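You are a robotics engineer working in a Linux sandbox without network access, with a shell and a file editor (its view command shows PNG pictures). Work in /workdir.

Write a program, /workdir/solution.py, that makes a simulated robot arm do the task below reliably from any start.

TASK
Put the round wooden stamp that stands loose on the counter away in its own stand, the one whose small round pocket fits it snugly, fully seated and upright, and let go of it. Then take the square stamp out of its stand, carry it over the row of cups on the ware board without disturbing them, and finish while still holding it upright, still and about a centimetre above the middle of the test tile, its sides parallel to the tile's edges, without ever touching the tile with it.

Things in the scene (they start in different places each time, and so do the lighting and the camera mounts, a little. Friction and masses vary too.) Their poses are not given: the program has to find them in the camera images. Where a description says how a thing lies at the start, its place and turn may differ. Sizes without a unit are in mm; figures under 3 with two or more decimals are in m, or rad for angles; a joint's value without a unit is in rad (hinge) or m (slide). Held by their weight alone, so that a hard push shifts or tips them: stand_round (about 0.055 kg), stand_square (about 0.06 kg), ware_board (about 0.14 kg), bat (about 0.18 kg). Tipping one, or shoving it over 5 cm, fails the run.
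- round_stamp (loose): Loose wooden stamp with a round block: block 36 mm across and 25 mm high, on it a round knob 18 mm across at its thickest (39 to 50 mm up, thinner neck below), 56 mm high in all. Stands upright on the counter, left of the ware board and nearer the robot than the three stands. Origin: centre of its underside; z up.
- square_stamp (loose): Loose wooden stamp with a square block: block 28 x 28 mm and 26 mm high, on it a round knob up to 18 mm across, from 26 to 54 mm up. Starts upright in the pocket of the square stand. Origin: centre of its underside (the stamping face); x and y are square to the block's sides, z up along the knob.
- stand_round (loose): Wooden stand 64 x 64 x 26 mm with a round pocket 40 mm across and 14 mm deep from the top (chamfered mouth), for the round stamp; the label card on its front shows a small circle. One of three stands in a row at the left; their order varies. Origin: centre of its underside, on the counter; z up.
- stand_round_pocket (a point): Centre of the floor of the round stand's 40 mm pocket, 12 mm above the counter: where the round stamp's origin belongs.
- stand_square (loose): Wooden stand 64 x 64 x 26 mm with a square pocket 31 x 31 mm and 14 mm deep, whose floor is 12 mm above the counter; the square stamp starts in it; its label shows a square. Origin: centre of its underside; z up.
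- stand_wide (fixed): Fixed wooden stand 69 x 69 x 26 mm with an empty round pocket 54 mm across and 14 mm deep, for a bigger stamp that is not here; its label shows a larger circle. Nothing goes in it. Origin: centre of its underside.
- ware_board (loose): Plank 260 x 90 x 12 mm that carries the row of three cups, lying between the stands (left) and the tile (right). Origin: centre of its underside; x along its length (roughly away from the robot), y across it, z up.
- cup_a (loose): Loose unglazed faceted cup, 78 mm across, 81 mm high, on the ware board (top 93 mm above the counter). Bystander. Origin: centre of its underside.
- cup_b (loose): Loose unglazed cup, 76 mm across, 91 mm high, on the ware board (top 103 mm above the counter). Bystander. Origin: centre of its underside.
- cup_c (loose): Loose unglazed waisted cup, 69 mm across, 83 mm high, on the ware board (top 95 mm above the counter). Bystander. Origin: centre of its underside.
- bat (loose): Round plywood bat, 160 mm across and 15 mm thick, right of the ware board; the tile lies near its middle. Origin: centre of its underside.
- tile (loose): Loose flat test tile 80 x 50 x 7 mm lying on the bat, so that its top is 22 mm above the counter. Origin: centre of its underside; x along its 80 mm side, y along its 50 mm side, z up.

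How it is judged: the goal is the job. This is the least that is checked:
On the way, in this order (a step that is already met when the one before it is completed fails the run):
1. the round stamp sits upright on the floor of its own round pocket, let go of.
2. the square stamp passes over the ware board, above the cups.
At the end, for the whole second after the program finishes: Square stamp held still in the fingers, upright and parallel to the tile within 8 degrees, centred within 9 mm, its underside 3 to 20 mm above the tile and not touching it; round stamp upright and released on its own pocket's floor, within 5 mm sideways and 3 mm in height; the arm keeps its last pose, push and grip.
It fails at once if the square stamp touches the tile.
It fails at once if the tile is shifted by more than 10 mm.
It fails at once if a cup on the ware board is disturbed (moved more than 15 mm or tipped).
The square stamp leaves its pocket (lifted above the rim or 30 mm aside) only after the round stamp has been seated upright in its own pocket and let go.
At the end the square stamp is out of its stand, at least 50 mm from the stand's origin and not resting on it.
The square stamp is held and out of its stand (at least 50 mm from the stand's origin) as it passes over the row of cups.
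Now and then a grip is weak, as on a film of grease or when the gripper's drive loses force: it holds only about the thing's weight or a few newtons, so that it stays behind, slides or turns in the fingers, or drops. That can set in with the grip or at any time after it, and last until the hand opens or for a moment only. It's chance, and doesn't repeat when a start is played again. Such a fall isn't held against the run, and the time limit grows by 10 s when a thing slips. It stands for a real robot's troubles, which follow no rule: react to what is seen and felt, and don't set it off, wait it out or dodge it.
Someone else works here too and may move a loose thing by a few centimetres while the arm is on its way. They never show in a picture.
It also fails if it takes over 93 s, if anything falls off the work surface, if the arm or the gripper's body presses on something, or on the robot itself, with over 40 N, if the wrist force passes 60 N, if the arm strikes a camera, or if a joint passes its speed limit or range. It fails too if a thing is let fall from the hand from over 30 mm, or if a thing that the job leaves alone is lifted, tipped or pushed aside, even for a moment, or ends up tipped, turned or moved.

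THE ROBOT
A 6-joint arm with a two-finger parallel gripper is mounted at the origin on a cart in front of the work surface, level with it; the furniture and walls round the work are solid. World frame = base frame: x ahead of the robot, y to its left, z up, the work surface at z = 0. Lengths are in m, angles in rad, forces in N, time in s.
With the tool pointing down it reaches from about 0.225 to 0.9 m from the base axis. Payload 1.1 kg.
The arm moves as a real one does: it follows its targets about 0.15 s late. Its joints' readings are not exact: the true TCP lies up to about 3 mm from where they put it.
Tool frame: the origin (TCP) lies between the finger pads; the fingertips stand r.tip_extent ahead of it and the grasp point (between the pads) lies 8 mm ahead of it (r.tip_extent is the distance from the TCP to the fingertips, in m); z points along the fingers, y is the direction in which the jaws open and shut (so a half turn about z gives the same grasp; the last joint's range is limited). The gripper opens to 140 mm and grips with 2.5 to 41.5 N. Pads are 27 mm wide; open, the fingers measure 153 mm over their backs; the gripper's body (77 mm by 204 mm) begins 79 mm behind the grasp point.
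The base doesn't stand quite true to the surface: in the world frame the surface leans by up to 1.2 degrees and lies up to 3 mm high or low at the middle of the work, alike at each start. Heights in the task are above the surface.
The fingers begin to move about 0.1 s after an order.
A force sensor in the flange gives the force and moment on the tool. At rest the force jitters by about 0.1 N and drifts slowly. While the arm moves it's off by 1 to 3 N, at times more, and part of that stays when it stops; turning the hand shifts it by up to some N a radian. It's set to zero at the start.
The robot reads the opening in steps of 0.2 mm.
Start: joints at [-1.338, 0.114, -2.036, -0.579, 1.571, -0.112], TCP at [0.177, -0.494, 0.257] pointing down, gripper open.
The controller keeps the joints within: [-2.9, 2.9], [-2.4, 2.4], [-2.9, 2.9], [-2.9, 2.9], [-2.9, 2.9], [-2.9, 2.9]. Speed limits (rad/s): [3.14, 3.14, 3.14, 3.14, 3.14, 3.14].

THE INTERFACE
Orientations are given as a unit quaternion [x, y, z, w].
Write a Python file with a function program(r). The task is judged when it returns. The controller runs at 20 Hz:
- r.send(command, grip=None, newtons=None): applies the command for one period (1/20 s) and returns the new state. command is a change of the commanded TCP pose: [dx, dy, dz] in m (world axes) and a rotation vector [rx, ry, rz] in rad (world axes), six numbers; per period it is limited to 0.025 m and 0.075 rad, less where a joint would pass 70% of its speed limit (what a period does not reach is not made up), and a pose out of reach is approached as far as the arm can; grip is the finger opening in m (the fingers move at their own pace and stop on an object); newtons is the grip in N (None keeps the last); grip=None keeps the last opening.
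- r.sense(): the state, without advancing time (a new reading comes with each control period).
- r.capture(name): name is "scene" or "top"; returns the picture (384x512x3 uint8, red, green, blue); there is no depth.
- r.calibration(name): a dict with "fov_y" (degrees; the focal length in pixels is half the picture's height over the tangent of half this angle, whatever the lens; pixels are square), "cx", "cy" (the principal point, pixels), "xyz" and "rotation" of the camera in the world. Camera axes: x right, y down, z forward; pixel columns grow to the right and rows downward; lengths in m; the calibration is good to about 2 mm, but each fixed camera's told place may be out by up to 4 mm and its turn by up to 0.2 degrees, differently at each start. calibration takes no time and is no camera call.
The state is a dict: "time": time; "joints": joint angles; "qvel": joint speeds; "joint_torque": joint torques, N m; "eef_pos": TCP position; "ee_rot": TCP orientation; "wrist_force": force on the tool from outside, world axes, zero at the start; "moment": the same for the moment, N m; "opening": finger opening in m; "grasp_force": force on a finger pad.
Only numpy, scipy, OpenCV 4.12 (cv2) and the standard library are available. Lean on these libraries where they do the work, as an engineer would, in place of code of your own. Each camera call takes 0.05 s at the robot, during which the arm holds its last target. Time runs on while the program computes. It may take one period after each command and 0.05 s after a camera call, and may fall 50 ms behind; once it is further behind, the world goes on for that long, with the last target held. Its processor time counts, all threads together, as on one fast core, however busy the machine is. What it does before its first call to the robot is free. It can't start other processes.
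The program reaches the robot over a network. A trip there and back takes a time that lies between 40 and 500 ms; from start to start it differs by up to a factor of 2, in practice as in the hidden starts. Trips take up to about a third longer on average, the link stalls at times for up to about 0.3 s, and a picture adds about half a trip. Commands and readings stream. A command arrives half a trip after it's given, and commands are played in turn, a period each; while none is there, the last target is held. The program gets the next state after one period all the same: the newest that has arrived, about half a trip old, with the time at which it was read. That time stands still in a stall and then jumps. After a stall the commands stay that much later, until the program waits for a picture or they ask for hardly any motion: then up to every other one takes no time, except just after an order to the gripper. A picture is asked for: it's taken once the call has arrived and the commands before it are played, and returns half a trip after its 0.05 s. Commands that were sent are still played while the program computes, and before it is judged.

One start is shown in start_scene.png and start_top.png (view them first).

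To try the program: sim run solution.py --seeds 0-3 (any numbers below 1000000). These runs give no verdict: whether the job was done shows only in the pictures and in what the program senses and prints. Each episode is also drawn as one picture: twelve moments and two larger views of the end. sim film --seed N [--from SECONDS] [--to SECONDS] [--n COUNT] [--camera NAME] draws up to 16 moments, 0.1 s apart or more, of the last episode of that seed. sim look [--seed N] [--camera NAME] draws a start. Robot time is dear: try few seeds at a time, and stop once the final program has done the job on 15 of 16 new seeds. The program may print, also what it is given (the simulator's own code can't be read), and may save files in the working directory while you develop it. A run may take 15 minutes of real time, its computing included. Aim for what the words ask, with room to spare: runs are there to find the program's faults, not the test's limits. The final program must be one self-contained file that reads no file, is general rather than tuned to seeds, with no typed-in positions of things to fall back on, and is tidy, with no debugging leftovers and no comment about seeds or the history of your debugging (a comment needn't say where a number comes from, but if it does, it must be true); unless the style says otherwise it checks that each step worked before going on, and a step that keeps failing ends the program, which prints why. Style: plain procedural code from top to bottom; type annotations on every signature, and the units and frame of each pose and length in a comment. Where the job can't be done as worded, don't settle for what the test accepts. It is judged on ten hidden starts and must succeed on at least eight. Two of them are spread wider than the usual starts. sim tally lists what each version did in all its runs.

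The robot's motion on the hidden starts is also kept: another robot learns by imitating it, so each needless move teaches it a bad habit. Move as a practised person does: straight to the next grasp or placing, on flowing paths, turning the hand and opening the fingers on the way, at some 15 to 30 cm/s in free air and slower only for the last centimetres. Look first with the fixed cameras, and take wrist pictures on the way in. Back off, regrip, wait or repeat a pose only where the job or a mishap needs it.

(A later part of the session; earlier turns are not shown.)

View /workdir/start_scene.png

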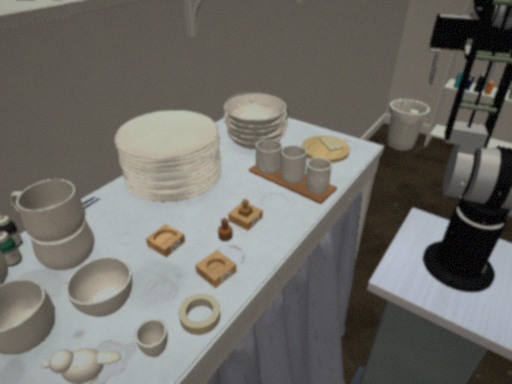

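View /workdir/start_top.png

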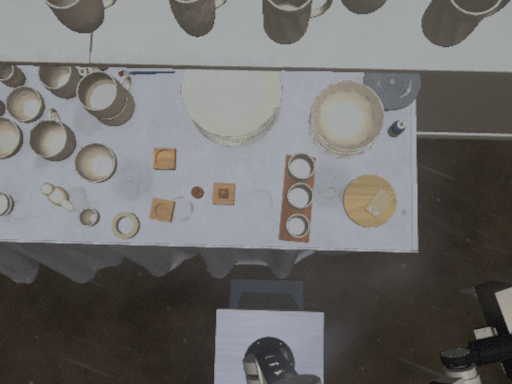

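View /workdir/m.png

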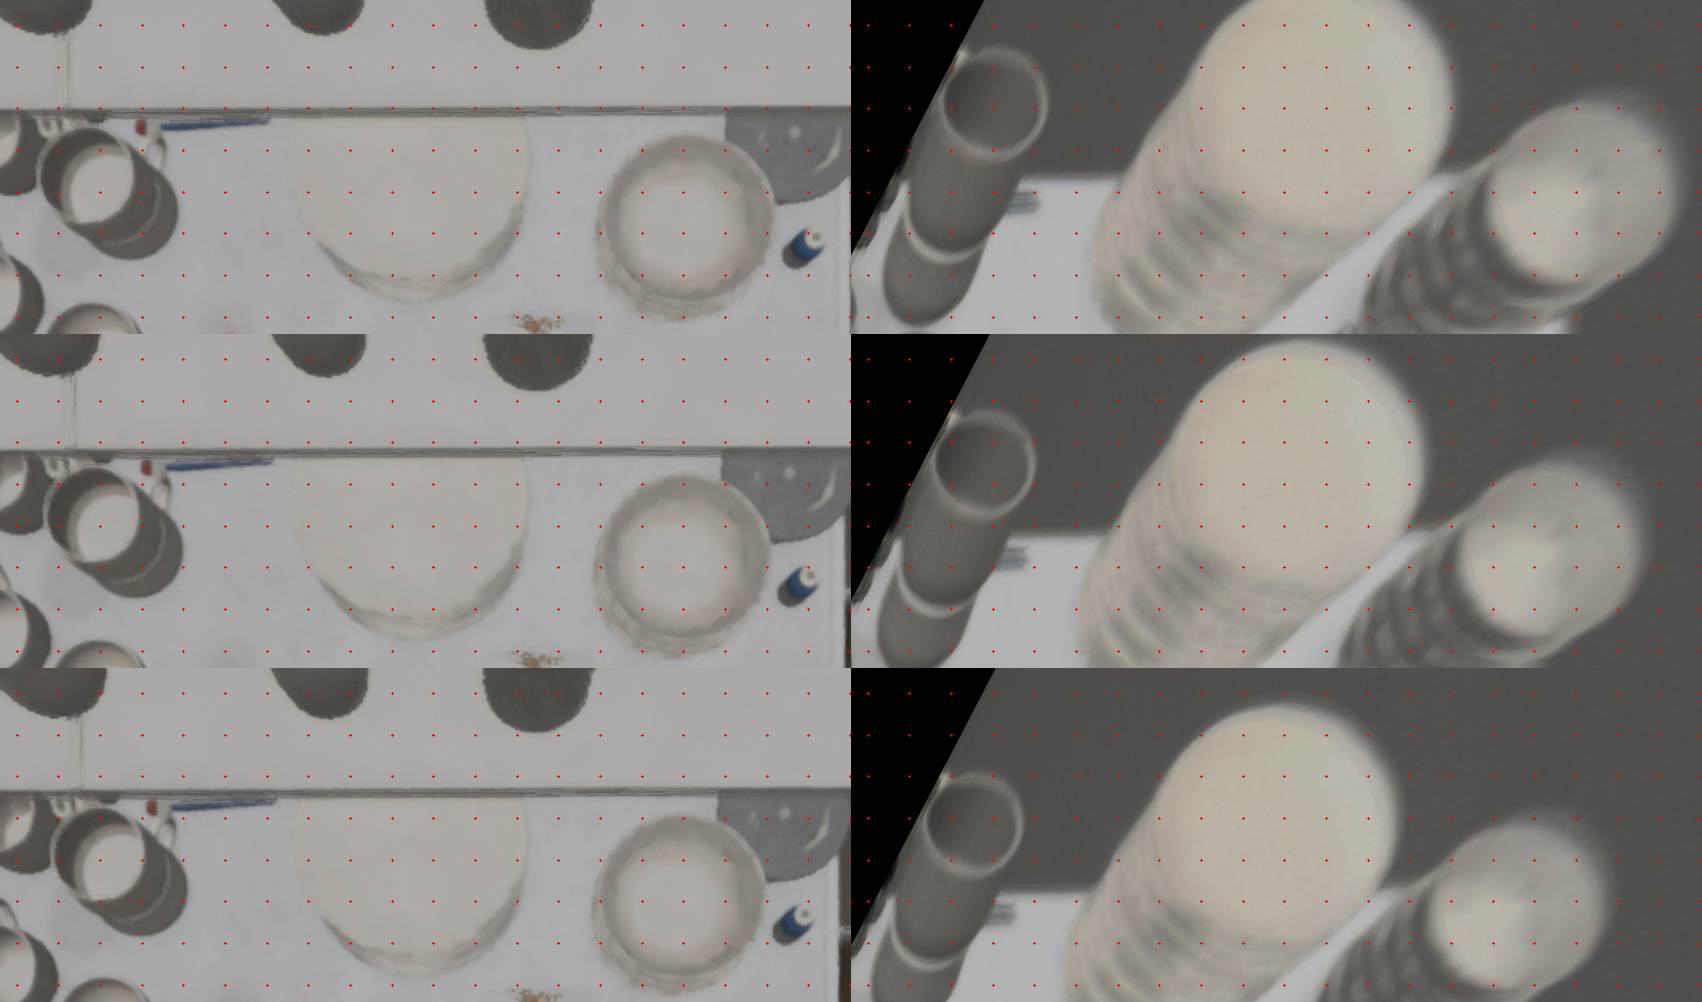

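```bash
cd /workdir; cat > solution.py <<'E'
"""Put the round stamp in its stand, then hold the square stamp just above the test tile.

Things are located by drawing simple solids into the two fixed cameras' pictures and shifting
them until drawing and picture agree. The gripper is located in the same way, which ties both
cameras and the counter's plane to the arm's own readings.

Lengths are in m, angles in rad, forces in N and poses in the world (base) frame, unless a
comment says otherwise. A height is measured from the counter. The hand frame has its origin
midway between the fingertips, z up along the fingers and y along the jaws' travel.
"""
from collections.abc import Callable
from dataclasses import dataclass, field
from typing import Any, NamedTuple

import cv2
import numpy as np
from scipy import ndimage
from scipy.optimize import least_squares, linear_sum_assignment
from scipy.spatial.transform import Rotation

Array = np.ndarray
Robot = Any
State = dict[str, Any]


class Pose(NamedTuple):
    pos: Array  # m, world frame
    rot: Array  # 3x3, own axes to world axes


class Camera(NamedTuple):
    pose: Pose
    focal: float  # pixels
    centre: Array  # principal point, pixels
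    blur: float  # the lens's blur (sigma), pixels


class Solid(NamedTuple):
    kind: int  # BOX, CYLINDER or BALL
    paint: str  # one colour per paint; "pocket" is a hollow and "hidden" masks the picture
    centre: Array  # m, in its body's frame
    half: Array  # half sizes, m, along its body's axes


class Body(NamedTuple):
    name: str
    solids: list[Solid]
    pose: Pose


class View(NamedTuple):
    camera: str
    image: Array  # in linear light
    hand: Pose  # by the arm's readings when the picture was taken
    opening: float  # m


class Sighting(NamedTuple):
    """Where a thing was last seen; its pose follows from the latest calibration."""
    camera: str
    pixel: Array  # of its origin
    height: float  # of its origin above the counter, m
    rot: Array  # 3x3, own axes to world axes


class Leg(NamedTuple):
    pose: Pose  # of the hand at the leg's end
    speed: float  # m/s


@dataclass
class Cell:
    """All that is known about the work place."""
    told: dict[str, Camera]  # as the robot reports them
    cameras: dict[str, Camera]  # as corrected from the pictures
    target: Pose  # of the hand, as last commanded
    plane: Array = field(default_factory=lambda: np.zeros(3))  # counter z = plane . (1, x, y), m
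    backdrop: dict[str, Array] = field(default_factory=dict)  # first pictures without the things
    clutter: Array | None = None  # outlines of the other ware: points (x, y), m, world frame
    things: dict[str, Sighting] = field(default_factory=dict)
    pairs: list[tuple[Sighting, Sighting]] = field(default_factory=list)  # one thing, both cameras
    marks: list[tuple[str, Array, Array]] = field(default_factory=list)  # camera, point (m), pixel
    held: str | None = None
    hold: Pose | None = None  # of the held stamp, m, hand frame


class StepFailed(Exception):
    """A step cannot be completed; the message says why."""


# ---------------------------------------------------------------- sizes and settings

BOX, CYLINDER, BALL = 0, 2, 3  # how many of a solid's axes are round
UP = np.array([0.0, 0.0, 1.0])
HAND_TO_TOOL = np.diag([1.0, -1.0, -1.0])

# Heights above the counter, m.
POCKET_FLOOR, STAND_TOP, BAT_TOP, TILE_TOP, CUP_TOP = 0.012, 0.026, 0.015, 0.022, 0.103
STAMP_HEIGHT = 0.056  # m, the taller stamp's
TILE_GAP = 0.011  # m, from the tile's top to the square stamp's underside at the end

# Per stamp: the fingertips' height above its underside (m), its width there (m), the grip (N).
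GRASPS = {"round_stamp": (0.035, 0.018, 12.0), "square_stamp": (0.017, 0.028, 25.0)}
JAW_ROOM = 0.024  # m, how much wider than the stamp the fingers open

PERIOD = 0.05  # s
FAST, NEAR, SLOW = 0.28, 0.12, 0.025  # m/s: free air, close to things, last centimetres
TURN_SPEED = 1.1  # rad/s
CONTACT = 4.5  # N, the upward force that counts as touching
TRIES = 4


def solid(kind: int, paint: str, length: float, width: float, z0: float, z1: float,
          x: float = 0, y: float = 0) -> Solid:
    """Make a solid from sizes in mm, in its body's frame: centred on (x, y), from z0 to z1."""
    return Solid(kind, paint, np.array([x, y, (z0 + z1) / 2]) / 1000,
                 np.array([length, width, z1 - z0]) / 2000)


STAND = [solid(BOX, "wood", 64, 64, 0, 26), solid(BOX, "label", 0.6, 32, 3, 23, x=-32)]
SHAPES = {
    "round_stamp": [solid(CYLINDER, "sole", 36, 36, 0, 2), solid(CYLINDER, "wood", 36, 36, 2, 24.5),
                    solid(CYLINDER, "wood", 14, 14, 24, 40), solid(BALL, "wood", 19, 19, 31, 57)],
    "square_stamp": [solid(BOX, "sole", 27.5, 27.5, 0, 2), solid(BOX, "wood", 27.5, 27.5, 2, 26),
                     solid(CYLINDER, "wood", 13, 13, 26, 40), solid(BALL, "wood", 18, 18, 36, 54)],
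    "stand_round": STAND + [solid(CYLINDER, "pocket", 42, 42, 12, 27)],
    "stand_square": STAND + [solid(BOX, "pocket", 33, 33, 12, 27)],
    "stand_wide": STAND + [solid(CYLINDER, "pocket", 56, 56, 12, 27)],
    "bat": [solid(CYLINDER, "wood", 160, 160, 0, 15)],
    "tile": [solid(BOX, "clay", 80, 50, 0, 7), solid(BOX, "one end", 12, 36, 7, 7.2, x=-29),
             solid(BOX, "other end", 12, 36, 7, 7.2, x=29)],
    "ware_board": [solid(BOX, "hidden", 250, 78, 12, 103)],  # the cups
}
STANDS = ("stand_round", "stand_square", "stand_wide")
HOUSING = solid(BOX, "housing", 44, 204, 108, 190)
GRIPPER = [HOUSING, solid(BOX, "lid", 39, 192, 190, 190.2)]
WRIST = [solid(BOX, "hidden", 40, 36, 85, 135, x=-42), solid(CYLINDER, "hidden", 52, 52, 190, 285)]
FOREARM = [solid(BOX, "hidden", 140, 76, 195, 285, x=-70),
           solid(BOX, "hidden", 200, 170, 185, 420, x=-230)]

CORNERS = np.array([[x, y, z] for x in (-1, 1) for y in (-1, 1) for z in (-1, 1)])
SUBPIXELS = np.array([[-3, -1], [1, -3], [3, 1], [-1, 3]]) / 8  # where a pixel is sampled
LINEAR = (170 * (np.arange(256) / 170) ** 2.2).astype(np.float32)  # picture value to light

# Ways in which a fit may move a body: rows of [shift (m), turn (rad)] in world axes,
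# each about a pixel's worth.
SLIDE = np.diag([0.002, 0.002, 0, 0, 0, 0])[:2]
SLIDE_AND_TURN = np.vstack([SLIDE, [0, 0, 0, 0, 0, 0.05]])


# ---------------------------------------------------------------- geometry

def turn(yaw: float, lean: float = 0.0) -> Array:
    """Axes turned by yaw about the world's z, their top leaning by lean towards their -x (rad)."""
    return Rotation.from_euler("ZY", [yaw, -lean]).as_matrix()


def yaw_of(rot: Array) -> float:
    """The turn about the world's z (rad) of axes whose y is level."""
    return float(np.arctan2(-rot[0, 1], rot[1, 1]))


def square_to(yaw: float, near: float = 0.0) -> float:
    """The angle closest to near that differs from yaw by quarter turns (rad)."""
    return near + (yaw - near + np.pi / 4) % (np.pi / 2) - np.pi / 4


def compose(frame: Pose, local: Pose) -> Pose:
    """The world pose of something whose pose is given in frame."""
    return Pose(frame.pos + frame.rot @ local.pos, frame.rot @ local.rot)


def relative(frame: Pose, pose: Pose) -> Pose:
    """A world pose expressed in frame."""
    return Pose((pose.pos - frame.pos) @ frame.rot, frame.rot.T @ pose.rot)


def raised(pose: Pose, lift: float) -> Pose:
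    """A pose moved up the world's z by lift (m)."""
    return Pose(pose.pos + lift * UP, pose.rot)


def project(cam: Camera, points: Array) -> Array:
    """World points (m) to pixels."""
    local = (points - cam.pose.pos) @ cam.pose.rot
    return local[..., :2] / local[..., 2:] * cam.focal + cam.centre


def rays(cam: Camera, pixels: Array) -> Array:
    """Pixels to directions in world axes, of unit depth."""
    return (pixels - cam.centre) / cam.focal @ cam.pose.rot[:, :2].T + cam.pose.rot[:, 2]


def above_counter(plane: Array, point: Array, height: float) -> Array:
    """The world point (m) at a height (m) over the counter, at point's x and y."""
    return np.array([point[0], point[1], plane[0] + plane[1:] @ point[:2] + height])


def unproject(cam: Camera, plane: Array, pixel: Array, height: float) -> Array:
    """The world points (m) seen at pixels, at a height (m) over the counter."""
    normal, ray = np.r_[-plane[1:], 1], rays(cam, pixel)
    return cam.pose.pos + ray * ((plane[0] + height - normal @ cam.pose.pos) / (ray @ normal))[..., None]


def height_of(cell: Cell, point: Array) -> float:
    """A world point's height over the counter (m)."""
    return float(point[2] - above_counter(cell.plane, point, 0)[2])


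def pose_of(cell: Cell, name: str) -> Pose:
    """A resting thing's world pose."""
    seen = cell.things[name]
    return Pose(unproject(cell.cameras[seen.camera], cell.plane, seen.pixel, seen.height), seen.rot)


def note(cell: Cell, camera: str, name: str, pose: Pose) -> None:
    """Record that a camera shows a thing resting at a world pose."""
    pixel = project(cell.cameras[camera], pose.pos)
    cell.things[name] = Sighting(camera, pixel, height_of(cell, pose.pos), pose.rot)


def hand_pose(r: Robot, state: State) -> Pose:
    """The hand's world pose by the arm's readings."""
    tool = Rotation.from_quat(state["ee_rot"]).as_matrix()
    return Pose(state["eef_pos"] + tool[:, 2] * r.tip_extent, tool @ HAND_TO_TOOL)


# ---------------------------------------------------------------- drawing solids

def bounds(cam: Camera, solids: list[Solid], pose: Pose, margin: int) -> Array:
    """The pixel box [[u0, v0], [u1, v1]] round solids at a world pose."""
    corners = np.concatenate([s.centre + CORNERS * s.half for s in solids])
    pixels = project(cam, corners @ pose.rot.T + pose.pos)
    box = np.array([pixels.min(0) - margin, pixels.max(0) + margin + 2])
    return np.minimum(np.maximum(box, 0), (512, 384)).astype(int)


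def cross_solid(s: Solid, eye: Array, dirs: Array) -> tuple[Array, Array, Array]:
    """Depths (m) at which rays enter and leave a solid, and the normals of the surface they see.

    The eye (m) and the directions (3 x n) are in the body's frame. A miss gives enter >= leave.
    """
    start = ((eye - s.centre) / s.half).astype(np.float32)
    step = dirs / s.half.astype(np.float32)[:, None]
    with np.errstate(all="ignore"):
        middle, reach = -start[:, None] / step, 1 / np.abs(step)
        if s.kind:
            o, d = start[:s.kind], step[:s.kind]
            square = (d * d).sum(0)
            middle[:s.kind] = closest = -(o @ d) / square
            reach[:s.kind] = np.sqrt(closest ** 2 - (o @ o - 1) / square)
        near, far = middle - reach, middle + reach
        enter, leave = near.max(0), far.min(0)
        faces, depth, side = (far, leave, -1) if s.paint == "pocket" else (near, enter, 1)
        return enter, leave, (start[:, None] + step * depth) * (faces == depth) * np.float32(side)


class Layer(NamedTuple):
    """A drawing within a pixel box; the arrays' last axes are (subpixel, row, column)."""
    box: Array
    dirs: Array  # of the rays, world axes
    depth: Array  # m
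    paint: Array  # index into paints
    normal: Array  # world axes
    paints: dict[str, int]


def blank_layer(cam: Camera, box: Array) -> Layer:
    """A drawing of nothing but the backdrop."""
    grid = np.stack(np.meshgrid(*map(np.arange, *box)), -1) + SUBPIXELS[:, None, None]
    dirs = np.ascontiguousarray(np.moveaxis(rays(cam, grid), -1, 0), np.float32)
    return Layer(box, dirs, np.full_like(dirs[0], np.inf), np.zeros(dirs[0].shape, int),
                 np.zeros_like(dirs), {"backdrop": 0, "hidden": 1})


def draw(cam: Camera, under: Layer, bodies: list[Body]) -> Layer:
    """A copy of a drawing with bodies added."""
    box, paints = under.box, dict(under.paints)
    depth, paint, normal = under.depth.copy(), under.paint.copy(), under.normal.copy()
    for name, solids, pose in bodies:
        eye, rot = (cam.pose.pos - pose.pos) @ pose.rot, pose.rot.astype(np.float32)
        for s in solids:
            (u0, v0), (u1, v1) = np.minimum(np.maximum(bounds(cam, [s], pose, 0), box[0]), box[1]) - box[0]
            if u0 == u1 or v0 == v1:
                continue
            part = np.s_[..., v0:v1, u0:u1]
            size = depth[part].shape
            enter, leave, facing = cross_solid(s, eye, rot.T @ under.dirs[part].reshape(3, -1))
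            enter, leave = enter.reshape(size), leave.reshape(size)
            hit = (enter < leave) & (enter < depth[part])
            if s.paint == "pocket":
                hit &= depth[part] < leave
                enter = leave
            else:
                key = s.paint if s.paint == "hidden" else f"{name} {s.paint}"
                np.copyto(paint[part], paints.setdefault(key, len(paints)), where=hit)
            np.copyto(depth[part], enter, where=hit)
            np.copyto(normal[part], (rot @ facing).reshape(3, *size), where=hit)
    return Layer(box, under.dirs, depth, paint, normal, paints)


def mismatch(cell: Cell, view: View, layer: Layer) -> tuple[Array, Array]:
    """Picture minus drawing (rows x columns x colours), and how far each pixel is not hidden.

    Each paint gets the colour and shading, and the backdrop the exposure, that fit best.
    """
    (u0, v0), (u1, v1) = layer.box
    rows, columns, count = v1 - v0, u1 - u0, len(layer.paints)
    slot = (np.arange(rows * columns).reshape(rows, columns) * count + layer.paint).ravel()
    cover = np.stack([np.bincount(slot, k, rows * columns * count)
                      for k in (None, *layer.normal.reshape(3, -1))], -1, dtype=np.float32) / 4
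    cover = cv2.GaussianBlur(cover.reshape(rows, columns, -1), (5, 5), cell.cameras[view.camera].blur)
    cover = cover.reshape(rows * columns, -1)
    visible = np.maximum(1 - 4 * cover[:, 4:5], 0)
    behind = cover[:, :1] * cell.backdrop[view.camera][v0:v1, u0:u1].reshape(-1, 3)
    wanted = view.image[v0:v1, u0:u1].reshape(-1, 3) - behind
    basis = cover[:, 7:]
    basis[:, 0] = behind[:, 1] / 170
    weight = visible
    for _ in range(2):
        weighted = (basis * weight).T
        colours = np.linalg.solve(weighted @ basis + np.eye(len(weighted), dtype=np.float32) / 50,
                                  weighted @ wanted)
        error = (wanted - basis @ colours) * visible
        weight = visible * outlier_weight(error)
    return error.reshape(rows, columns, 3), visible.reshape(rows, columns)


def outlier_weight(error: Array) -> Array:
    """Weights that fade for pixels whose colour is far from the drawing's."""
    return 1 / (1 + (error * error) @ np.full((3, 1), 1 / (3 * 30 ** 2), np.float32))


# ---------------------------------------------------------------- locating things

def arm_bodies(view: View) -> list[Body]:
    """The gripper, and the parts of the arm that only hide things."""
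    fingers = []
    for side in (-1, 1):
        inner = view.opening * 500  # mm from the middle
        fingers += [solid(BOX, "pad", 25, 2, 0, 50, y=side * (inner + 1)),
                    solid(BOX, "finger", 25, 5.4, 0, 108, y=side * (inner + 4.7))]
    axis = view.hand.rot[:, 2]
    outward = np.cross(np.cross(UP, view.hand.pos + 0.24 * axis), axis)
    outward /= np.linalg.norm(outward)
    forearm = Pose(view.hand.pos, np.column_stack([outward, np.cross(axis, outward), axis]))
    return [Body("hand", GRIPPER + fingers, view.hand), Body("wrist", WRIST, view.hand),
            Body("forearm", FOREARM, forearm)]


def bodies_in(cell: Cell, view: View, names: list[str]) -> tuple[list[Body], list[Body]]:
    """All that should be in a picture: the named bodies, in that order, and the rest."""
    bodies = arm_bodies(view) + [Body(n, SHAPES[n], pose_of(cell, n)) for n in cell.things]
    if cell.held:
        bodies.append(Body(cell.held, SHAPES[cell.held], compose(view.hand, cell.hold)))
    return [b for n in names for b in bodies if b.name == n], [b for b in bodies if b.name not in names]


def displaced(bodies: list[Body], twist: Array) -> list[Body]:
    """Bodies moved as one by [shift (m), turn (rad) about the first one's origin], world axes."""
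    pivot, spin = bodies[0].pose.pos, cv2.Rodrigues(twist[3:])[0]
    return [b._replace(pose=Pose(pivot + twist[:3] + spin @ (b.pose.pos - pivot), spin @ b.pose.rot))
            for b in bodies]


def surroundings(cam: Camera, movers: list[Body], rest: list[Body], margin: int) -> Layer:
    """A drawing of the other bodies, in a box that reaches margin pixels beyond the movers."""
    boxes = np.array([bounds(cam, b.solids, b.pose, margin) for b in movers])
    return draw(cam, blank_layer(cam, np.array([boxes[:, 0].min(0), boxes[:, 1].max(0)])), rest)


def search(cell: Cell, view: View, movers: list[Body], rest: list[Body], reach: int) -> list[Body]:
    """Slide bodies level, by up to reach pixels, onto what the rest leaves unexplained."""
    cam = cell.cameras[view.camera]
    layer = surroundings(cam, movers, rest, reach)
    error, visible = mismatch(cell, view, layer)
    outline = (draw(cam, blank_layer(cam, layer.box), movers).paint > 1).mean(0, dtype=np.float32)
    evidence = np.clip(np.abs(error).max(2) / 18 - 1, -1, 1) * visible
    score = cv2.matchTemplate(np.pad(evidence, reach), outline, cv2.TM_CCORR) / outline.sum()
    shifts = np.stack(np.meshgrid(*[np.arange(-reach, reach + 1)] * 2), -1)
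    shift = shifts.reshape(-1, 2)[np.argmax(score - 0.004 * np.linalg.norm(shifts, axis=2))]
    origin = movers[0].pose.pos
    found = unproject(cam, cell.plane, project(cam, origin) + shift, height_of(cell, origin))
    return displaced(movers, np.r_[found - origin, 0, 0, 0])


def misfit(cell: Cell, view: View, layer: Layer, movers: list[Body]) -> Array:
    """The colour errors, outliers damped, that are left with movers added to a drawing."""
    error = mismatch(cell, view, draw(cell.cameras[view.camera], layer, movers))[0]
    return (error * np.sqrt(outlier_weight(error))).ravel()


def refine(cell: Cell, view: View, movers: list[Body], rest: list[Body], ways: Array) -> list[Body]:
    """Move bodies as one, in the given ways, until their drawing fits the picture best."""
    layer = surroundings(cell.cameras[view.camera], movers, rest, 4)

    def errors(x: Array) -> Array:
        return misfit(cell, view, layer, displaced(movers, x @ ways))

    def slopes(x: Array) -> Array:
        return np.column_stack([errors(x + e) - errors(x - e) for e in np.eye(len(x)) / 2])

    x = np.zeros(len(ways))
    for _ in range(4):
        slope = slopes(x)
        solver, before = np.linalg.pinv(slope.T @ slope, 1e-4) @ slope.T, x
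        for _ in range(2):
            x = x - np.clip(solver @ errors(x), -1, 1)
        if np.abs(x - before).max() < 0.6:
            break
    return displaced(movers, x @ ways)


def locate(cell: Cell, view: View, names: list[str], reach: int) -> list[Body]:
    """Find resting things that move as one, within reach pixels of where they should be."""
    movers, rest = bodies_in(cell, view, names)
    if reach:
        movers = search(cell, view, movers, rest, reach)
    is_round = movers[0].solids[0].kind == CYLINDER
    return refine(cell, view, movers, rest, SLIDE if is_round else SLIDE_AND_TURN)


def calibrate(cell: Cell) -> None:
    """Fit the cameras' poses and the counter's plane to all sightings of things and gripper."""
    def adjusted(x: Array) -> tuple[dict[str, Camera], Array]:
        cameras = {}
        for (name, cam), error in zip(cell.told.items(), x[:12].reshape(2, 6)):
            spin = cv2.Rodrigues(error[3:] * 0.002)[0]
            cameras[name] = cam._replace(pose=Pose(cam.pose.pos + error[:3] * 0.003, spin @ cam.pose.rot))
        slope = x[13:] * 0.01
        return cameras, np.r_[x[12] * 0.003 - slope[0] * 0.5, slope]

    def errors(x: Array) -> Array:
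        cameras, plane = adjusted(x)
        off = [project(cameras["scene"], unproject(cameras["top"], plane, top.pixel, top.height)) - scene.pixel
               for top, scene in cell.pairs]
        off += [project(cameras[name], point) - pixel for name, point, pixel in cell.marks]
        return np.concatenate([x, np.ravel(off) / 0.25])  # in standard deviations

    cell.cameras, cell.plane = adjusted(least_squares(errors, np.zeros(15), loss="soft_l1", f_scale=2, ftol=1e-3).x)


def capture(r: Robot, camera: str) -> View:
    """Take a picture."""
    image = LINEAR[r.capture(camera)]
    state = r.sense()
    return View(camera, image, hand_pose(r, state), state["opening"])


def look(r: Robot, cell: Cell, cameras: tuple[str, ...]) -> dict[str, View]:
    """Let the arm settle, take pictures, and correct the calibration from the gripper in them."""
    for _ in range(3):
        r.send(np.zeros(6))
    views = {name: capture(r, name) for name in cameras}
    for name, view in views.items():
        cam = cell.cameras[name]
        movers, rest = bodies_in(cell, view, ["hand"])
        if not any(mark[0] == name for mark in cell.marks):
            movers = search(cell, view, movers, rest, 6)
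        across = np.c_[cam.pose.rot[:, :2].T * 0.002, np.zeros((2, 3))]
        seen = refine(cell, view, movers, rest, across)[0].pose
        middle = view.hand.rot @ HOUSING.centre
        cell.marks.append((name, view.hand.pos + middle, project(cam, seen.pos + middle)))
    calibrate(cell)
    return views


def relocate(cell: Cell, view: View, names: list[str]) -> float:
    """Find things again that someone may have moved; return how far they have gone (m)."""
    found = locate(cell, view, names, 30)
    distance = float(np.linalg.norm(found[0].pose.pos - pose_of(cell, names[0]).pos))
    if distance > 0.0015:
        for body in found:
            note(cell, view.camera, body.name, body.pose)
    return distance


def measure_hold(cell: Cell, view: View) -> None:
    """Find how far the held stamp has slid down between the fingers."""
    movers, rest = bodies_in(cell, view, [cell.held])
    down = np.array([[0, 0, -0.002, 0, 0, 0]])
    layer = surroundings(cell.cameras[view.camera], movers, rest, 10)
    options = [displaced(movers, k * down[0]) for k in range(-4, 9, 2)]
    best = min(options, key=lambda bodies: np.linalg.norm(misfit(cell, view, layer, bodies)))
    seen = refine(cell, view, best, rest, down)[0].pose
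    if np.linalg.norm(seen.pos - movers[0].pose.pos) > 0.0015:
        cell.hold = relative(view.hand, seen)


# ---------------------------------------------------------------- the first look

def tint(image: Array) -> Array:
    """Blue over red in a picture in linear light, as a share of what the counter shows."""
    ratio = (image[..., 2] + 5) / (image[..., 0] + 5)
    bright = image[..., 1] > np.percentile(image[..., 1], 75)
    return ratio / np.median(ratio[bright])


def patches(cell: Cell, mask: Array, height: float) -> list[tuple[Pose, float, float]]:
    """Pose on the counter, length and width (m) of each patch of a top picture's mask."""
    outlines = cv2.findContours(mask.astype(np.uint8), cv2.RETR_EXTERNAL, cv2.CHAIN_APPROX_NONE)[0]
    return [rectangle(cell, outline[:, 0], height) for outline in outlines if len(outline) > 12]


def rectangle(cell: Cell, pixels: Array, height: float) -> tuple[Pose, float, float]:
    """Pose on the counter, length and width (m) of what top-picture pixels show at a height (m)."""
    points = unproject(cell.cameras["top"], cell.plane, pixels, height)
    centre, sides, angle = cv2.minAreaRect(points[:, :2].astype(np.float32))
    yaw = np.radians(angle + 90 * (sides[1] > sides[0]))
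    return Pose(above_counter(cell.plane, np.array(centre), 0), turn(yaw)), max(sides), min(sides)


def only(found: list[Pose], count: int, what: str) -> list[Pose]:
    """Insist on the expected number of finds."""
    if len(found) != count:
        raise StepFailed(f"saw {len(found)} instead of {count} of: {what}")
    return found


def wood_in(view: View) -> Array:
    """The mask of wood-coloured pixels."""
    return (tint(view.image) < 0.55) & (view.image[..., 0] > 0.18 * np.percentile(view.image[..., 0], 85))


def find_tile(cell: Cell, top: View) -> None:
    """Find the bat, and the paler tile on it, in a clear top picture."""
    wood = cv2.morphologyEx(wood_in(top).astype(np.uint8), cv2.MORPH_OPEN, np.ones((3, 3)))
    bat, = only([p for p, length, width in patches(cell, wood, BAT_TOP) if 0.14 < width <= length < 0.18], 1, "bat")
    grid = np.stack(np.meshgrid(np.arange(512), np.arange(384)), -1)
    radius = np.linalg.norm(unproject(cell.cameras["top"], cell.plane, grid, BAT_TOP) - bat.pos - BAT_TOP * UP, axis=2)
    shade = cv2.blur(tint(top.image), (3, 3))
    plywood, clay = np.percentile(shade[radius < 0.074], [40, 90])
    pale = (shade > (plywood + clay) / 2) & (radius < 0.074)
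    tile, = only([p for p, length, width in patches(cell, pale, TILE_TOP)
                  if 0.06 < length < 0.1 and 0.035 < width < 0.065], 1, "tile")
    note(cell, "top", "bat", bat)
    note(cell, "top", "tile", raised(tile, BAT_TOP))


def find_rest(cell: Cell, top: View) -> None:
    """Find the round stamp, the three stands (not yet told apart) and the ware board."""
    wood = wood_in(top)
    disc = cv2.getStructuringElement(cv2.MORPH_ELLIPSE, (9, 9))
    left = pose_of(cell, "bat").pos[1] + 0.09  # m, world y
    blobs = [b for b in patches(cell, cv2.morphologyEx(wood.astype(np.uint8), cv2.MORPH_OPEN, disc), 0.02)
             if b[0].pos[1] > left]
    stands = only([p for p, length, width in blobs if 0.052 < width <= length < 0.078], 3, "stands")
    pixels = np.argwhere(ndimage.binary_opening(wood, np.ones((2, 2))))[:, ::-1]
    points = unproject(cell.cameras["top"], cell.plane, pixels, 0.012)
    for name, pose in zip(STANDS, stands):
        note(cell, "top", name, Pose(pose.pos, turn(square_to(yaw_of(pose.rot)))))
    solid_discs = [p for p, length, width in blobs if 0.027 < width <= length < 0.044]
    stamp, = only([p for p in solid_discs if is_alone(points, p.pos, stands)], 1, "round stamp")
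    note(cell, "top", "round_stamp", stamp)
    between = (points[:, 1] > left) & (points[:, 1] < min(p.pos[1] for p in stands + [stamp]))
    between &= np.abs(points[:, 0] - pose_of(cell, "bat").pos[0]) < 0.25
    for pose in stands + [stamp]:
        between &= np.linalg.norm(points - pose.pos, axis=1) > 0.055
    board, length, _ = rectangle(cell, pixels[between], 0.012)
    if not 0.2 < length < 0.32:
        raise StepFailed("did not see the ware board")
    note(cell, "top", "ware_board", board)


def is_alone(wood: Array, centre: Array, stands: list[Pose]) -> bool:
    """Whether a small patch (m, world frame) is a thing of its own, not a piece of a larger one."""
    distance = np.linalg.norm((wood - centre)[:, :2], axis=1)
    ring = wood[(distance > 0.025) & (distance < 0.035)]
    return sum(all(np.linalg.norm(p - s.pos) > 0.05 for s in stands) for p in ring) < 15


def paint_out(cell: Cell, view: View) -> Array:
    """A picture with the things that are drawn as solids filled in from round about."""
    cam = cell.cameras[view.camera]
    mask = np.zeros(view.image.shape[:2], np.uint8)
    for name in set(cell.things) - {"ware_board"}:
        pose = pose_of(cell, name)
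        solids = SHAPES[name] + (SHAPES["round_stamp"] if name in STANDS else [])
        layer = surroundings(cam, [Body(name, solids, raised(pose, 0.012 * (name in STANDS))), Body(name, solids, pose)], [], 0)
        (u0, v0), (u1, v1) = layer.box
        mask[v0:v1, u0:u1] |= draw(cam, layer, [Body(name, solids, pose)]).paint.any(0)
    mask = cv2.dilate(mask, cv2.getStructuringElement(cv2.MORPH_ELLIPSE, (15, 15)))
    mask &= cv2.dilate(((tint(view.image) < 0.75)).astype(np.uint8), np.ones((7, 7)))
    mask = ndimage.binary_fill_holes(mask)
    known = (~mask)[..., None].astype(np.float32)
    share = cv2.blur(known, (9, 9))[..., None]
    smooth = cv2.blur(view.image * known, (9, 9)) / np.maximum(share, 1e-3)
    nearest = ndimage.distance_transform_edt(mask, return_distances=False, return_indices=True)
    return np.where(mask[..., None], smooth[tuple(nearest)], view.image)


def tell_stands_apart(cell: Cell, views: dict[str, View]) -> None:
    """Give each stand the name whose pocket, or stamp, fits the pictures best."""
    places = [cell.things[name] for name in STANDS]
    cost = np.zeros((3, 3))
    for i, place in enumerate(STANDS):
        for view in views.values():
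            (body,), rest = bodies_in(cell, view, [place])
            stamp = Body("square_stamp", SHAPES["square_stamp"], raised(body.pose, POCKET_FLOOR))
            layer = surroundings(cell.cameras[view.camera], [body, stamp], rest, 2)
            for j, name in enumerate(STANDS):
                guess = [body._replace(solids=SHAPES[name])] + [stamp] * (name == "stand_square")
                cost[i, j] += np.square(misfit(cell, view, layer, guess)).sum()
    for i, j in zip(*linear_sum_assignment(cost)):
        cell.things[STANDS[j]] = places[i]
    note(cell, "top", "square_stamp", raised(pose_of(cell, "stand_square"), POCKET_FLOOR))


def find_clutter(cell: Cell) -> Array:
    """Points (x, y) (m, world frame) on the outlines of the large ware that stands about."""
    grey = np.log(cv2.GaussianBlur(cell.backdrop["top"].mean(2), (0, 0), 0.8) + 10)
    edges = cv2.morphologyEx(grey, cv2.MORPH_GRADIENT, np.ones((3, 3))) > 0.1
    _, label, stats, _ = cv2.connectedComponentsWithStats(edges.astype(np.uint8))
    large = stats[:, 2:4].max(1) > 40
    points = unproject(cell.cameras["top"], cell.plane, np.argwhere(edges & large[label])[:, ::-1], 0.02)
    board = pose_of(cell, "ware_board")
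    on_board = (np.abs((points - board.pos) @ board.rot)[:, :2] < (0.16, 0.07)).all(1)
    return points[~on_board, :2]


def survey(r: Robot) -> Cell:
    """Find everything with both cameras before the arm moves."""
    told = {}
    for name, blur in (("top", 0.6), ("scene", 1.0)):
        c = r.calibration(name)
        pose = Pose(np.array(c["xyz"]), Rotation.from_quat(c["rotation"]).as_matrix())
        told[name] = Camera(pose, 192 / np.tan(np.radians(c["fov_y"]) / 2), np.array([c["cx"], c["cy"]]), blur)
    cell = Cell(told, dict(told), hand_pose(r, r.sense()))
    views = {name: capture(r, name) for name in told}
    find_tile(cell, views["top"])
    find_rest(cell, views["top"])
    cell.backdrop = {name: paint_out(cell, view) for name, view in views.items()}

    def sight_twice(names: list[str], reach: int) -> None:
        for body in locate(cell, views["top"], names, 0):
            note(cell, "top", body.name, body.pose)
        top = cell.things[names[0]]
        seen = locate(cell, views["scene"], names, reach)[0].pose.pos
        cell.pairs.append((top, top._replace(camera="scene", pixel=project(cell.cameras["scene"], seen))))

    sight_twice(["round_stamp"], 7)
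    calibrate(cell)
    tell_stands_apart(cell, views)
    for names in (["stand_round"], ["stand_square", "square_stamp"], ["stand_wide"], ["bat"]):
        sight_twice(names, 0)
    note(cell, "top", "tile", locate(cell, views["top"], ["tile"], 0)[0].pose)
    calibrate(cell)
    cell.clutter = find_clutter(cell)
    return cell


# ---------------------------------------------------------------- moving

def move(r: Robot, cell: Cell, legs: list[Leg], grip: float | None = None,
         stop: Callable[[State], bool] | None = None) -> bool:
    """Take the hand through legs with rounded corners, setting the opening (m) on the way.

    Returns False if stop cut the move short.
    """
    start = cell.target.rot
    poses = [cell.target] + [leg.pose for leg in legs]
    knots = np.array([np.r_[p.pos, Rotation.from_matrix(p.rot @ start.T).as_rotvec()] for p in poses])
    spans = [max(np.linalg.norm(d[:3]) / leg.speed, np.linalg.norm(d[3:]) / TURN_SPEED, 1e-6)
             for d, leg in zip(np.diff(knots, axis=0), legs)]
    window = np.hanning(10)[1:-1]
    times = np.arange(2 - len(window), sum(spans) / PERIOD + len(window)) * PERIOD
    path = np.column_stack([np.convolve(np.interp(times, np.cumsum([0] + spans), k), window / window.sum(), "valid")
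                            for k in knots.T])
    for point in path:
        pose = Pose(point[:3], cv2.Rodrigues(point[3:])[0] @ start)
        if stop and stop(command(r, cell, pose, grip)):
            return False
        if not stop:
            command(r, cell, pose, grip)
    return True


def command(r: Robot, cell: Cell, pose: Pose, grip: float | None = None) -> State:
    """Send one period's step to a world pose of the hand, with an opening (m)."""
    old = cell.target
    shift = pose.pos - old.pos + (pose.rot - old.rot)[:, 2] * r.tip_extent
    cell.target = pose
    return r.send(np.r_[shift, Rotation.from_matrix(pose.rot @ old.rot.T).as_rotvec()], grip=grip)


def wait_for(r: Robot, done: Callable[[State], bool], seconds: float) -> bool:
    """Hold still until a state satisfies done; False if that takes longer than seconds."""
    return any(done(r.send(np.zeros(6))) for _ in range(round(seconds / PERIOD)))


def route(cell: Cell, start: Pose, goal: Pose) -> list[Leg]:
    """Legs of the hand from start to goal, arching over any cups and stamps in between."""
    tops = [(pose_of(cell, n).pos, 0.06, 0.018 + STAMP_HEIGHT) for n in GRASPS if n in cell.things]
    board = pose_of(cell, "ware_board")
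    tops += [(board.pos + board.rot[:, 0] * x, 0.105, 0.035 + CUP_TOP) for x in np.linspace(-0.09, 0.09, 5)]
    hang = -(start.rot @ cell.hold.pos)[2] if cell.held else 0.0  # m below the fingertips
    line = np.linspace(start.pos, goal.pos, 60)
    needed = np.full(len(line), -np.inf)  # the fingertips' lowest safe z, m
    for centre, radius, height in tops:
        close = np.linalg.norm((line - centre)[:, :2], axis=1) < radius
        needed[close] = np.maximum(needed[close], centre[2] + height + hang)
    low = np.flatnonzero(needed > line[:, 2] + 0.002)
    vias = [(np.r_[line[i, :2], needed.max()], i / (len(line) - 1)) for i in (low[[0, -1]] if len(low) else [])]
    spin = Rotation.from_matrix(goal.rot @ start.rot.T).as_rotvec()
    return [Leg(Pose(p, cv2.Rodrigues(spin * share)[0] @ start.rot), FAST) for p, share in vias] + [Leg(goal, FAST)]


def travel(r: Robot, cell: Cell, goal: Pose, grip: float | None = None) -> bool:
    """Rise clear and take the hand to a world pose; False if a held stamp is lost on the way."""
    lowest = compose(cell.target, cell.hold).pos if cell.held else cell.target.pos
    lift = (STAND_TOP + 0.02 if cell.held else POCKET_FLOOR + STAMP_HEIGHT + 0.012) - height_of(cell, lowest)
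    if np.linalg.norm((goal.pos - cell.target.pos)[:2]) < 0.005 or lift < 0.002:
        lift = 0.0
    clear = raised(cell.target, lift)
    return move(r, cell, [Leg(clear, NEAR)] + route(cell, clear, goal), grip, lambda s: has_dropped(cell, s))


def has_dropped(cell: Cell, state: State) -> bool:
    """Whether the fingers have closed past the stamp that they should be holding."""
    return cell.held is not None and state["opening"] < GRASPS[cell.held][1] - 0.005


def roomiest(cell: Cell, tips: Array, options: list[Array]) -> Array:
    """The first hand orientation at tips (m, world frame) whose housing clears the ware behind."""
    behind = cell.clutter[cell.clutter[:, 0] > tips[0] + 0.01]

    def overlap(rot: Array) -> int:
        underside = tips + rot[:, 2] * (HOUSING.centre[2] - HOUSING.half[2])
        local = (behind - underside[:2]) @ turn(yaw_of(rot))[:2, :2]
        return max(0, int((np.abs(local) < HOUSING.half[:2] + 0.01).all(1).sum()) - 2)

    return min(options, key=overlap)


# ---------------------------------------------------------------- the steps

def round_turns(near: float) -> list[Array]:
    """Upright hand orientations for the round stamp, the least turned from near (rad) first."""
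    return [turn(yaw) for yaw in sorted(np.radians(np.arange(-45, 46, 15)), key=lambda a: abs(a - near))]


def grasp_pose(cell: Cell, name: str) -> Pose:
    """The hand's world pose for gripping an upright stamp: by its knob, or its square block."""
    stamp = pose_of(cell, name)
    tips = stamp.pos + GRASPS[name][0] * UP
    if name == "round_stamp":
        return Pose(tips, roomiest(cell, tips, round_turns(0.0)))
    yaw = square_to(yaw_of(stamp.rot))
    options = [turn(yaw, lean) for lean in np.radians([0, 8, 16, 24])]
    rot = roomiest(cell, tips, options + [turn(yaw - np.sign(yaw) * np.pi / 2)])
    return Pose(tips + abs(rot[2, 0]) * 0.0135 * UP, rot)  # the pads' lower corner keeps the height


def companions(cell: Cell, name: str) -> list[str]:
    """A stamp's name, after that of its stand if it is in it."""
    stand = "stand_" + name.removesuffix("_stamp")
    inside = np.linalg.norm((pose_of(cell, name).pos - pose_of(cell, stand).pos)[:2]) < 0.005
    return [stand, name] if inside else [name]


def approach(r: Robot, cell: Cell, name: str, cameras: tuple[str, ...]) -> dict[str, View]:
    """Bring the open hand just over a stamp and look where the stamp is now."""
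    for _ in range(TRIES):
        grasp = grasp_pose(cell, name)
        travel(r, cell, raised(grasp, STAMP_HEIGHT + 0.02 - GRASPS[name][0]), GRASPS[name][1] + JAW_ROOM)
        views = look(r, cell, cameras)
        if relocate(cell, views["scene"], companions(cell, name)) < 0.012:
            return views
        cameras = ("scene",)
    raise StepFailed(f"{name} is never where it was last seen")


def pick(r: Robot, cell: Cell, name: str) -> bool:
    """Come down round a stamp and grip it; False if the fingers do not close on it."""
    tips, width, newtons = GRASPS[name]
    grasp, rest_force = grasp_pose(cell, name), r.sense()["wrist_force"][2]
    legs = [Leg(raised(grasp, STAMP_HEIGHT + 0.004 - tips), NEAR), Leg(raised(grasp, 0.006), NEAR),
            Leg(grasp, 2 * SLOW)]
    if not move(r, cell, legs, stop=lambda s: s["wrist_force"][2] - rest_force > 2 * CONTACT):
        move(r, cell, [Leg(raised(cell.target, 0.02), NEAR)])
        return False
    r.send(np.zeros(6), grip=0.0, newtons=newtons)
    wait_for(r, lambda s: s["grasp_force"] > newtons / 2 or s["opening"] < width - 0.005, 1.5)
    state = r.sense()
    if abs(state["opening"] - width) > 0.003:
        release(r, cell, width)
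        return False
    hold = relative(hand_pose(r, state), pose_of(cell, name))
    cell.held, cell.hold = name, Pose(hold.pos * (1, 0, 1), hold.rot)  # the jaws centre it
    if name == "square_stamp":
        cell.hold = cell.hold._replace(rot=grasp.rot.T @ turn(yaw_of(grasp.rot)))  # and square it
    del cell.things[name]
    return True


def release(r: Robot, cell: Cell, width: float) -> None:
    """Open the fingers from round something of this width (m)."""
    r.send(np.zeros(6), grip=width + JAW_ROOM)
    if not wait_for(r, lambda s: s["opening"] > width + 0.003, 2.0):
        raise StepFailed("the fingers do not open")
    cell.held = None


def hand_for(cell: Cell, underside: Array, rot: Array) -> Pose:
    """The hand's pose, turned as rot, that puts the held stamp's origin at a world point (m)."""
    return Pose(underside - rot @ cell.hold.pos, rot)


def seat(r: Robot, cell: Cell) -> bool:
    """Carry the held round stamp into its pocket and let go; False if it is lost on the way."""
    for _ in range(TRIES):
        stand = pose_of(cell, "stand_round").pos
        rot = roomiest(cell, stand, round_turns(yaw_of(cell.target.rot)))
        if not travel(r, cell, hand_for(cell, stand + (STAND_TOP + 0.03) * UP, rot)):
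            return False
        view = look(r, cell, ("scene",))["scene"]
        if has_dropped(cell, r.sense()):
            return False
        moved = relocate(cell, view, ["stand_round"])
        measure_hold(cell, view)
        if moved > 0.012:
            continue
        seated = hand_for(cell, pose_of(cell, "stand_round").pos + POCKET_FLOOR * UP, rot)
        rest_force = r.sense()["wrist_force"][2]

        def touching(state: State) -> bool:
            return state["wrist_force"][2] - rest_force > CONTACT or has_dropped(cell, state)

        depth = STAND_TOP - POCKET_FLOOR
        legs = [Leg(raised(seated, depth + 0.012), NEAR), Leg(raised(seated, depth + 0.003), 2 * SLOW),
                Leg(raised(seated, -0.002), SLOW)]
        if move(r, cell, legs, stop=touching):
            wait_for(r, touching, 0.8)
        if has_dropped(cell, r.sense()):
            return False
        if hand_pose(r, r.sense()).pos[2] - seated.pos[2] < depth / 2:
            release(r, cell, GRASPS["round_stamp"][1])
            note(cell, "scene", "round_stamp", raised(pose_of(cell, "stand_round"), POCKET_FLOOR))
            return True
    raise StepFailed("the round stamp does not go into its pocket")


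def over_tile(cell: Cell, gap: float) -> Pose:
    """The hand's world pose that holds the square stamp square to the tile, gap (m) above it."""
    tile, now = pose_of(cell, "tile"), yaw_of(cell.target.rot)
    yaw = square_to(yaw_of(tile.rot), float(np.clip(now, -0.2, 0.2)))
    return hand_for(cell, tile.pos + (TILE_TOP - BAT_TOP + gap) * UP, turn(yaw) @ cell.hold.rot.T)


def present(r: Robot, cell: Cell) -> bool:
    """Carry the held square stamp over the cups to just above the tile; False if it is lost."""
    if not travel(r, cell, over_tile(cell, 0.045)):
        return False
    views = look(r, cell, ("top", "scene"))
    relocate(cell, views["scene"], ["bat", "tile"])
    measure_hold(cell, views["scene"])
    legs = [Leg(over_tile(cell, TILE_GAP + 0.01), NEAR), Leg(over_tile(cell, TILE_GAP), 2 * SLOW)]
    if not move(r, cell, legs, stop=lambda s: has_dropped(cell, s)):
        return False
    measure_hold(cell, look(r, cell, ("scene",))["scene"])
    return not has_dropped(cell, r.sense())


def program(r: Robot) -> None:
    """Do the job, or print why it could not be done."""
    try:
        cell = survey(r)
        approach(r, cell, "round_stamp", ("top", "scene"))
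        if not (pick(r, cell, "round_stamp") and seat(r, cell)):
            raise StepFailed("round")
        approach(r, cell, "square_stamp", ("top", "scene"))
        if not (pick(r, cell, "square_stamp") and present(r, cell)):
            raise StepFailed("square")
        print("Done.")
    except StepFailed as failure:
        print(f"Stopped: {failure}.")
E
cat > dev/off.py <<'E'
"""offline survey on saved first pictures"""
import sys,time;sys.path[:0]=['.','dev']
import solution as S, geo, numpy as np, cv2, pickle
from solution import *
class Fake:
    tip_extent=.019
    def __init__(s,d): s.d=d
    def calibration(s,n): return s.d['cal'][n]
    def capture(s,n): return s.d[n][0]
    def sense(s): return {'eef_pos':np.array([.177,-.494,.257]),'ee_rot':[.818,-.575,0,0],'opening':.14}
def overlay(cell,im,n,z=3,crop=None):
    o=cv2.resize(im,None,fx=z,fy=z,interpolation=cv2.INTER_CUBIC);cam=cell.cameras[n]
    for k in cell.things:
        p=pose_of(cell,k);s=SHAPES[k][0]
        if s.kind: a=np.linspace(0,6.28,30);pts=np.c_[np.cos(a),np.sin(a),a*0+1]*s.half+s.centre
        else: pts=np.array([[1,1,1],[1,-1,1],[-1,-1,1],[-1,1,1]])*s.half+s.centre
        uv=(project(cam,pts@p.rot.T+p.pos)+.5)*z-.5
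        cv2.polylines(o,[(uv*16).astype(np.int32)],True,{'stand_round':(255,0,0),'stand_square':(0,255,0)}.get(k,(0,0,255)),1,cv2.LINE_AA,4)
    return o
if __name__=='__main__':
  T=[];B=[]
  for s in geo.SEEDS:
    d=geo.load(s);t=time.process_time()
    try: cell=survey(Fake(d))
    except StepFailed as e: print(s,e);continue
    res=[project(cell.cameras['scene'],unproject(cell.cameras['top'],cell.plane,a.pixel,a.height))-b.pixel for a,b in cell.pairs]
    print(s,'t %.2f'%(time.process_time()-t),'plane@.5,.25 / -.3: %.1f %.1f'%(1e3*cell.plane@[1,.5,.25],1e3*cell.plane@[1,.5,-.3]),'res',np.abs(res).max(1).round(2))
    o=overlay(cell,d['top'][0],'top',2)
    for p in project(cell.cameras['top'],np.c_[cell.clutter,cell.clutter[:,0]*0+.02]): cv2.circle(o,(int(p[0]*2),int(p[1]*2)),0,(255,0,255))
    T.append(cv2.resize(o[180:520,200:860],None,fx=.75,fy=.75,interpolation=cv2.INTER_AREA))
    B.append(cv2.resize((170*(cell.backdrop['scene']/170)**(1/2.2)).astype(np.uint8)[110:320,90:390],None,fx=1.3,fy=1.3))
  for L,f,c in((T,'m.png',4),(B,'s.png',5)):
    L+=[L[0]*0]*(-len(L)%c);cv2.imwrite(f,np.vstack([np.hstack(L[i:i+c]) for i in range(0,len(L),c)])[...,::-1])
E
OMP_NUM_THREADS=1 python3 dev/off.py
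```

View /workdir/m.png

View /workdir/s.png

```text
0 t 1.01 plane@.5,.25 / -.3: -1.6 0.8 res [0.05 0.1  0.09 0.08 0.04]
2 saw 0 instead of 1 of: round stamp
3 saw 0 instead of 1 of: round stamp
4 saw 0 instead of 1 of: round stamp
5 t 0.78 plane@.5,.25 / -.3: -2.4 4.3 res [0.19 0.07 0.08 0.13 0.03]
6 saw 0 instead of 1 of: round stamp
7 saw 0 instead of 1 of: round stamp
8 saw 2 instead of 3 of: stands
9 saw 2 instead of 3 of: stands
10 t 0.61 plane@.5,.25 / -.3: -1.5 2.3 res [0.29 0.13 0.12 0.04 0.07]
11 saw 2 instead of 3 of: stands
12 saw 0 instead of 1 of: round stamp
13 saw 0 instead of 1 of: round stamp
14 t 1.06 plane@.5,.25 / -.3: -1.0 2.0 res [0.17 0.08 0.09 0.09 0.02]
15 t 0.98 plane@.5,.25 / -.3: -1.9 1.5 res [0.18 0.11 0.05 0.03 0.01]
16 t 1.03 plane@.5,.25 / -.3: -3.1 -0.1 res [0.1  0.06 0.04 0.1  0.01]
17 saw 0 instead of 1 of: round stamp
18 saw 2 instead of 3 of: stands
19 saw 2 instead of 3 of: stands
```

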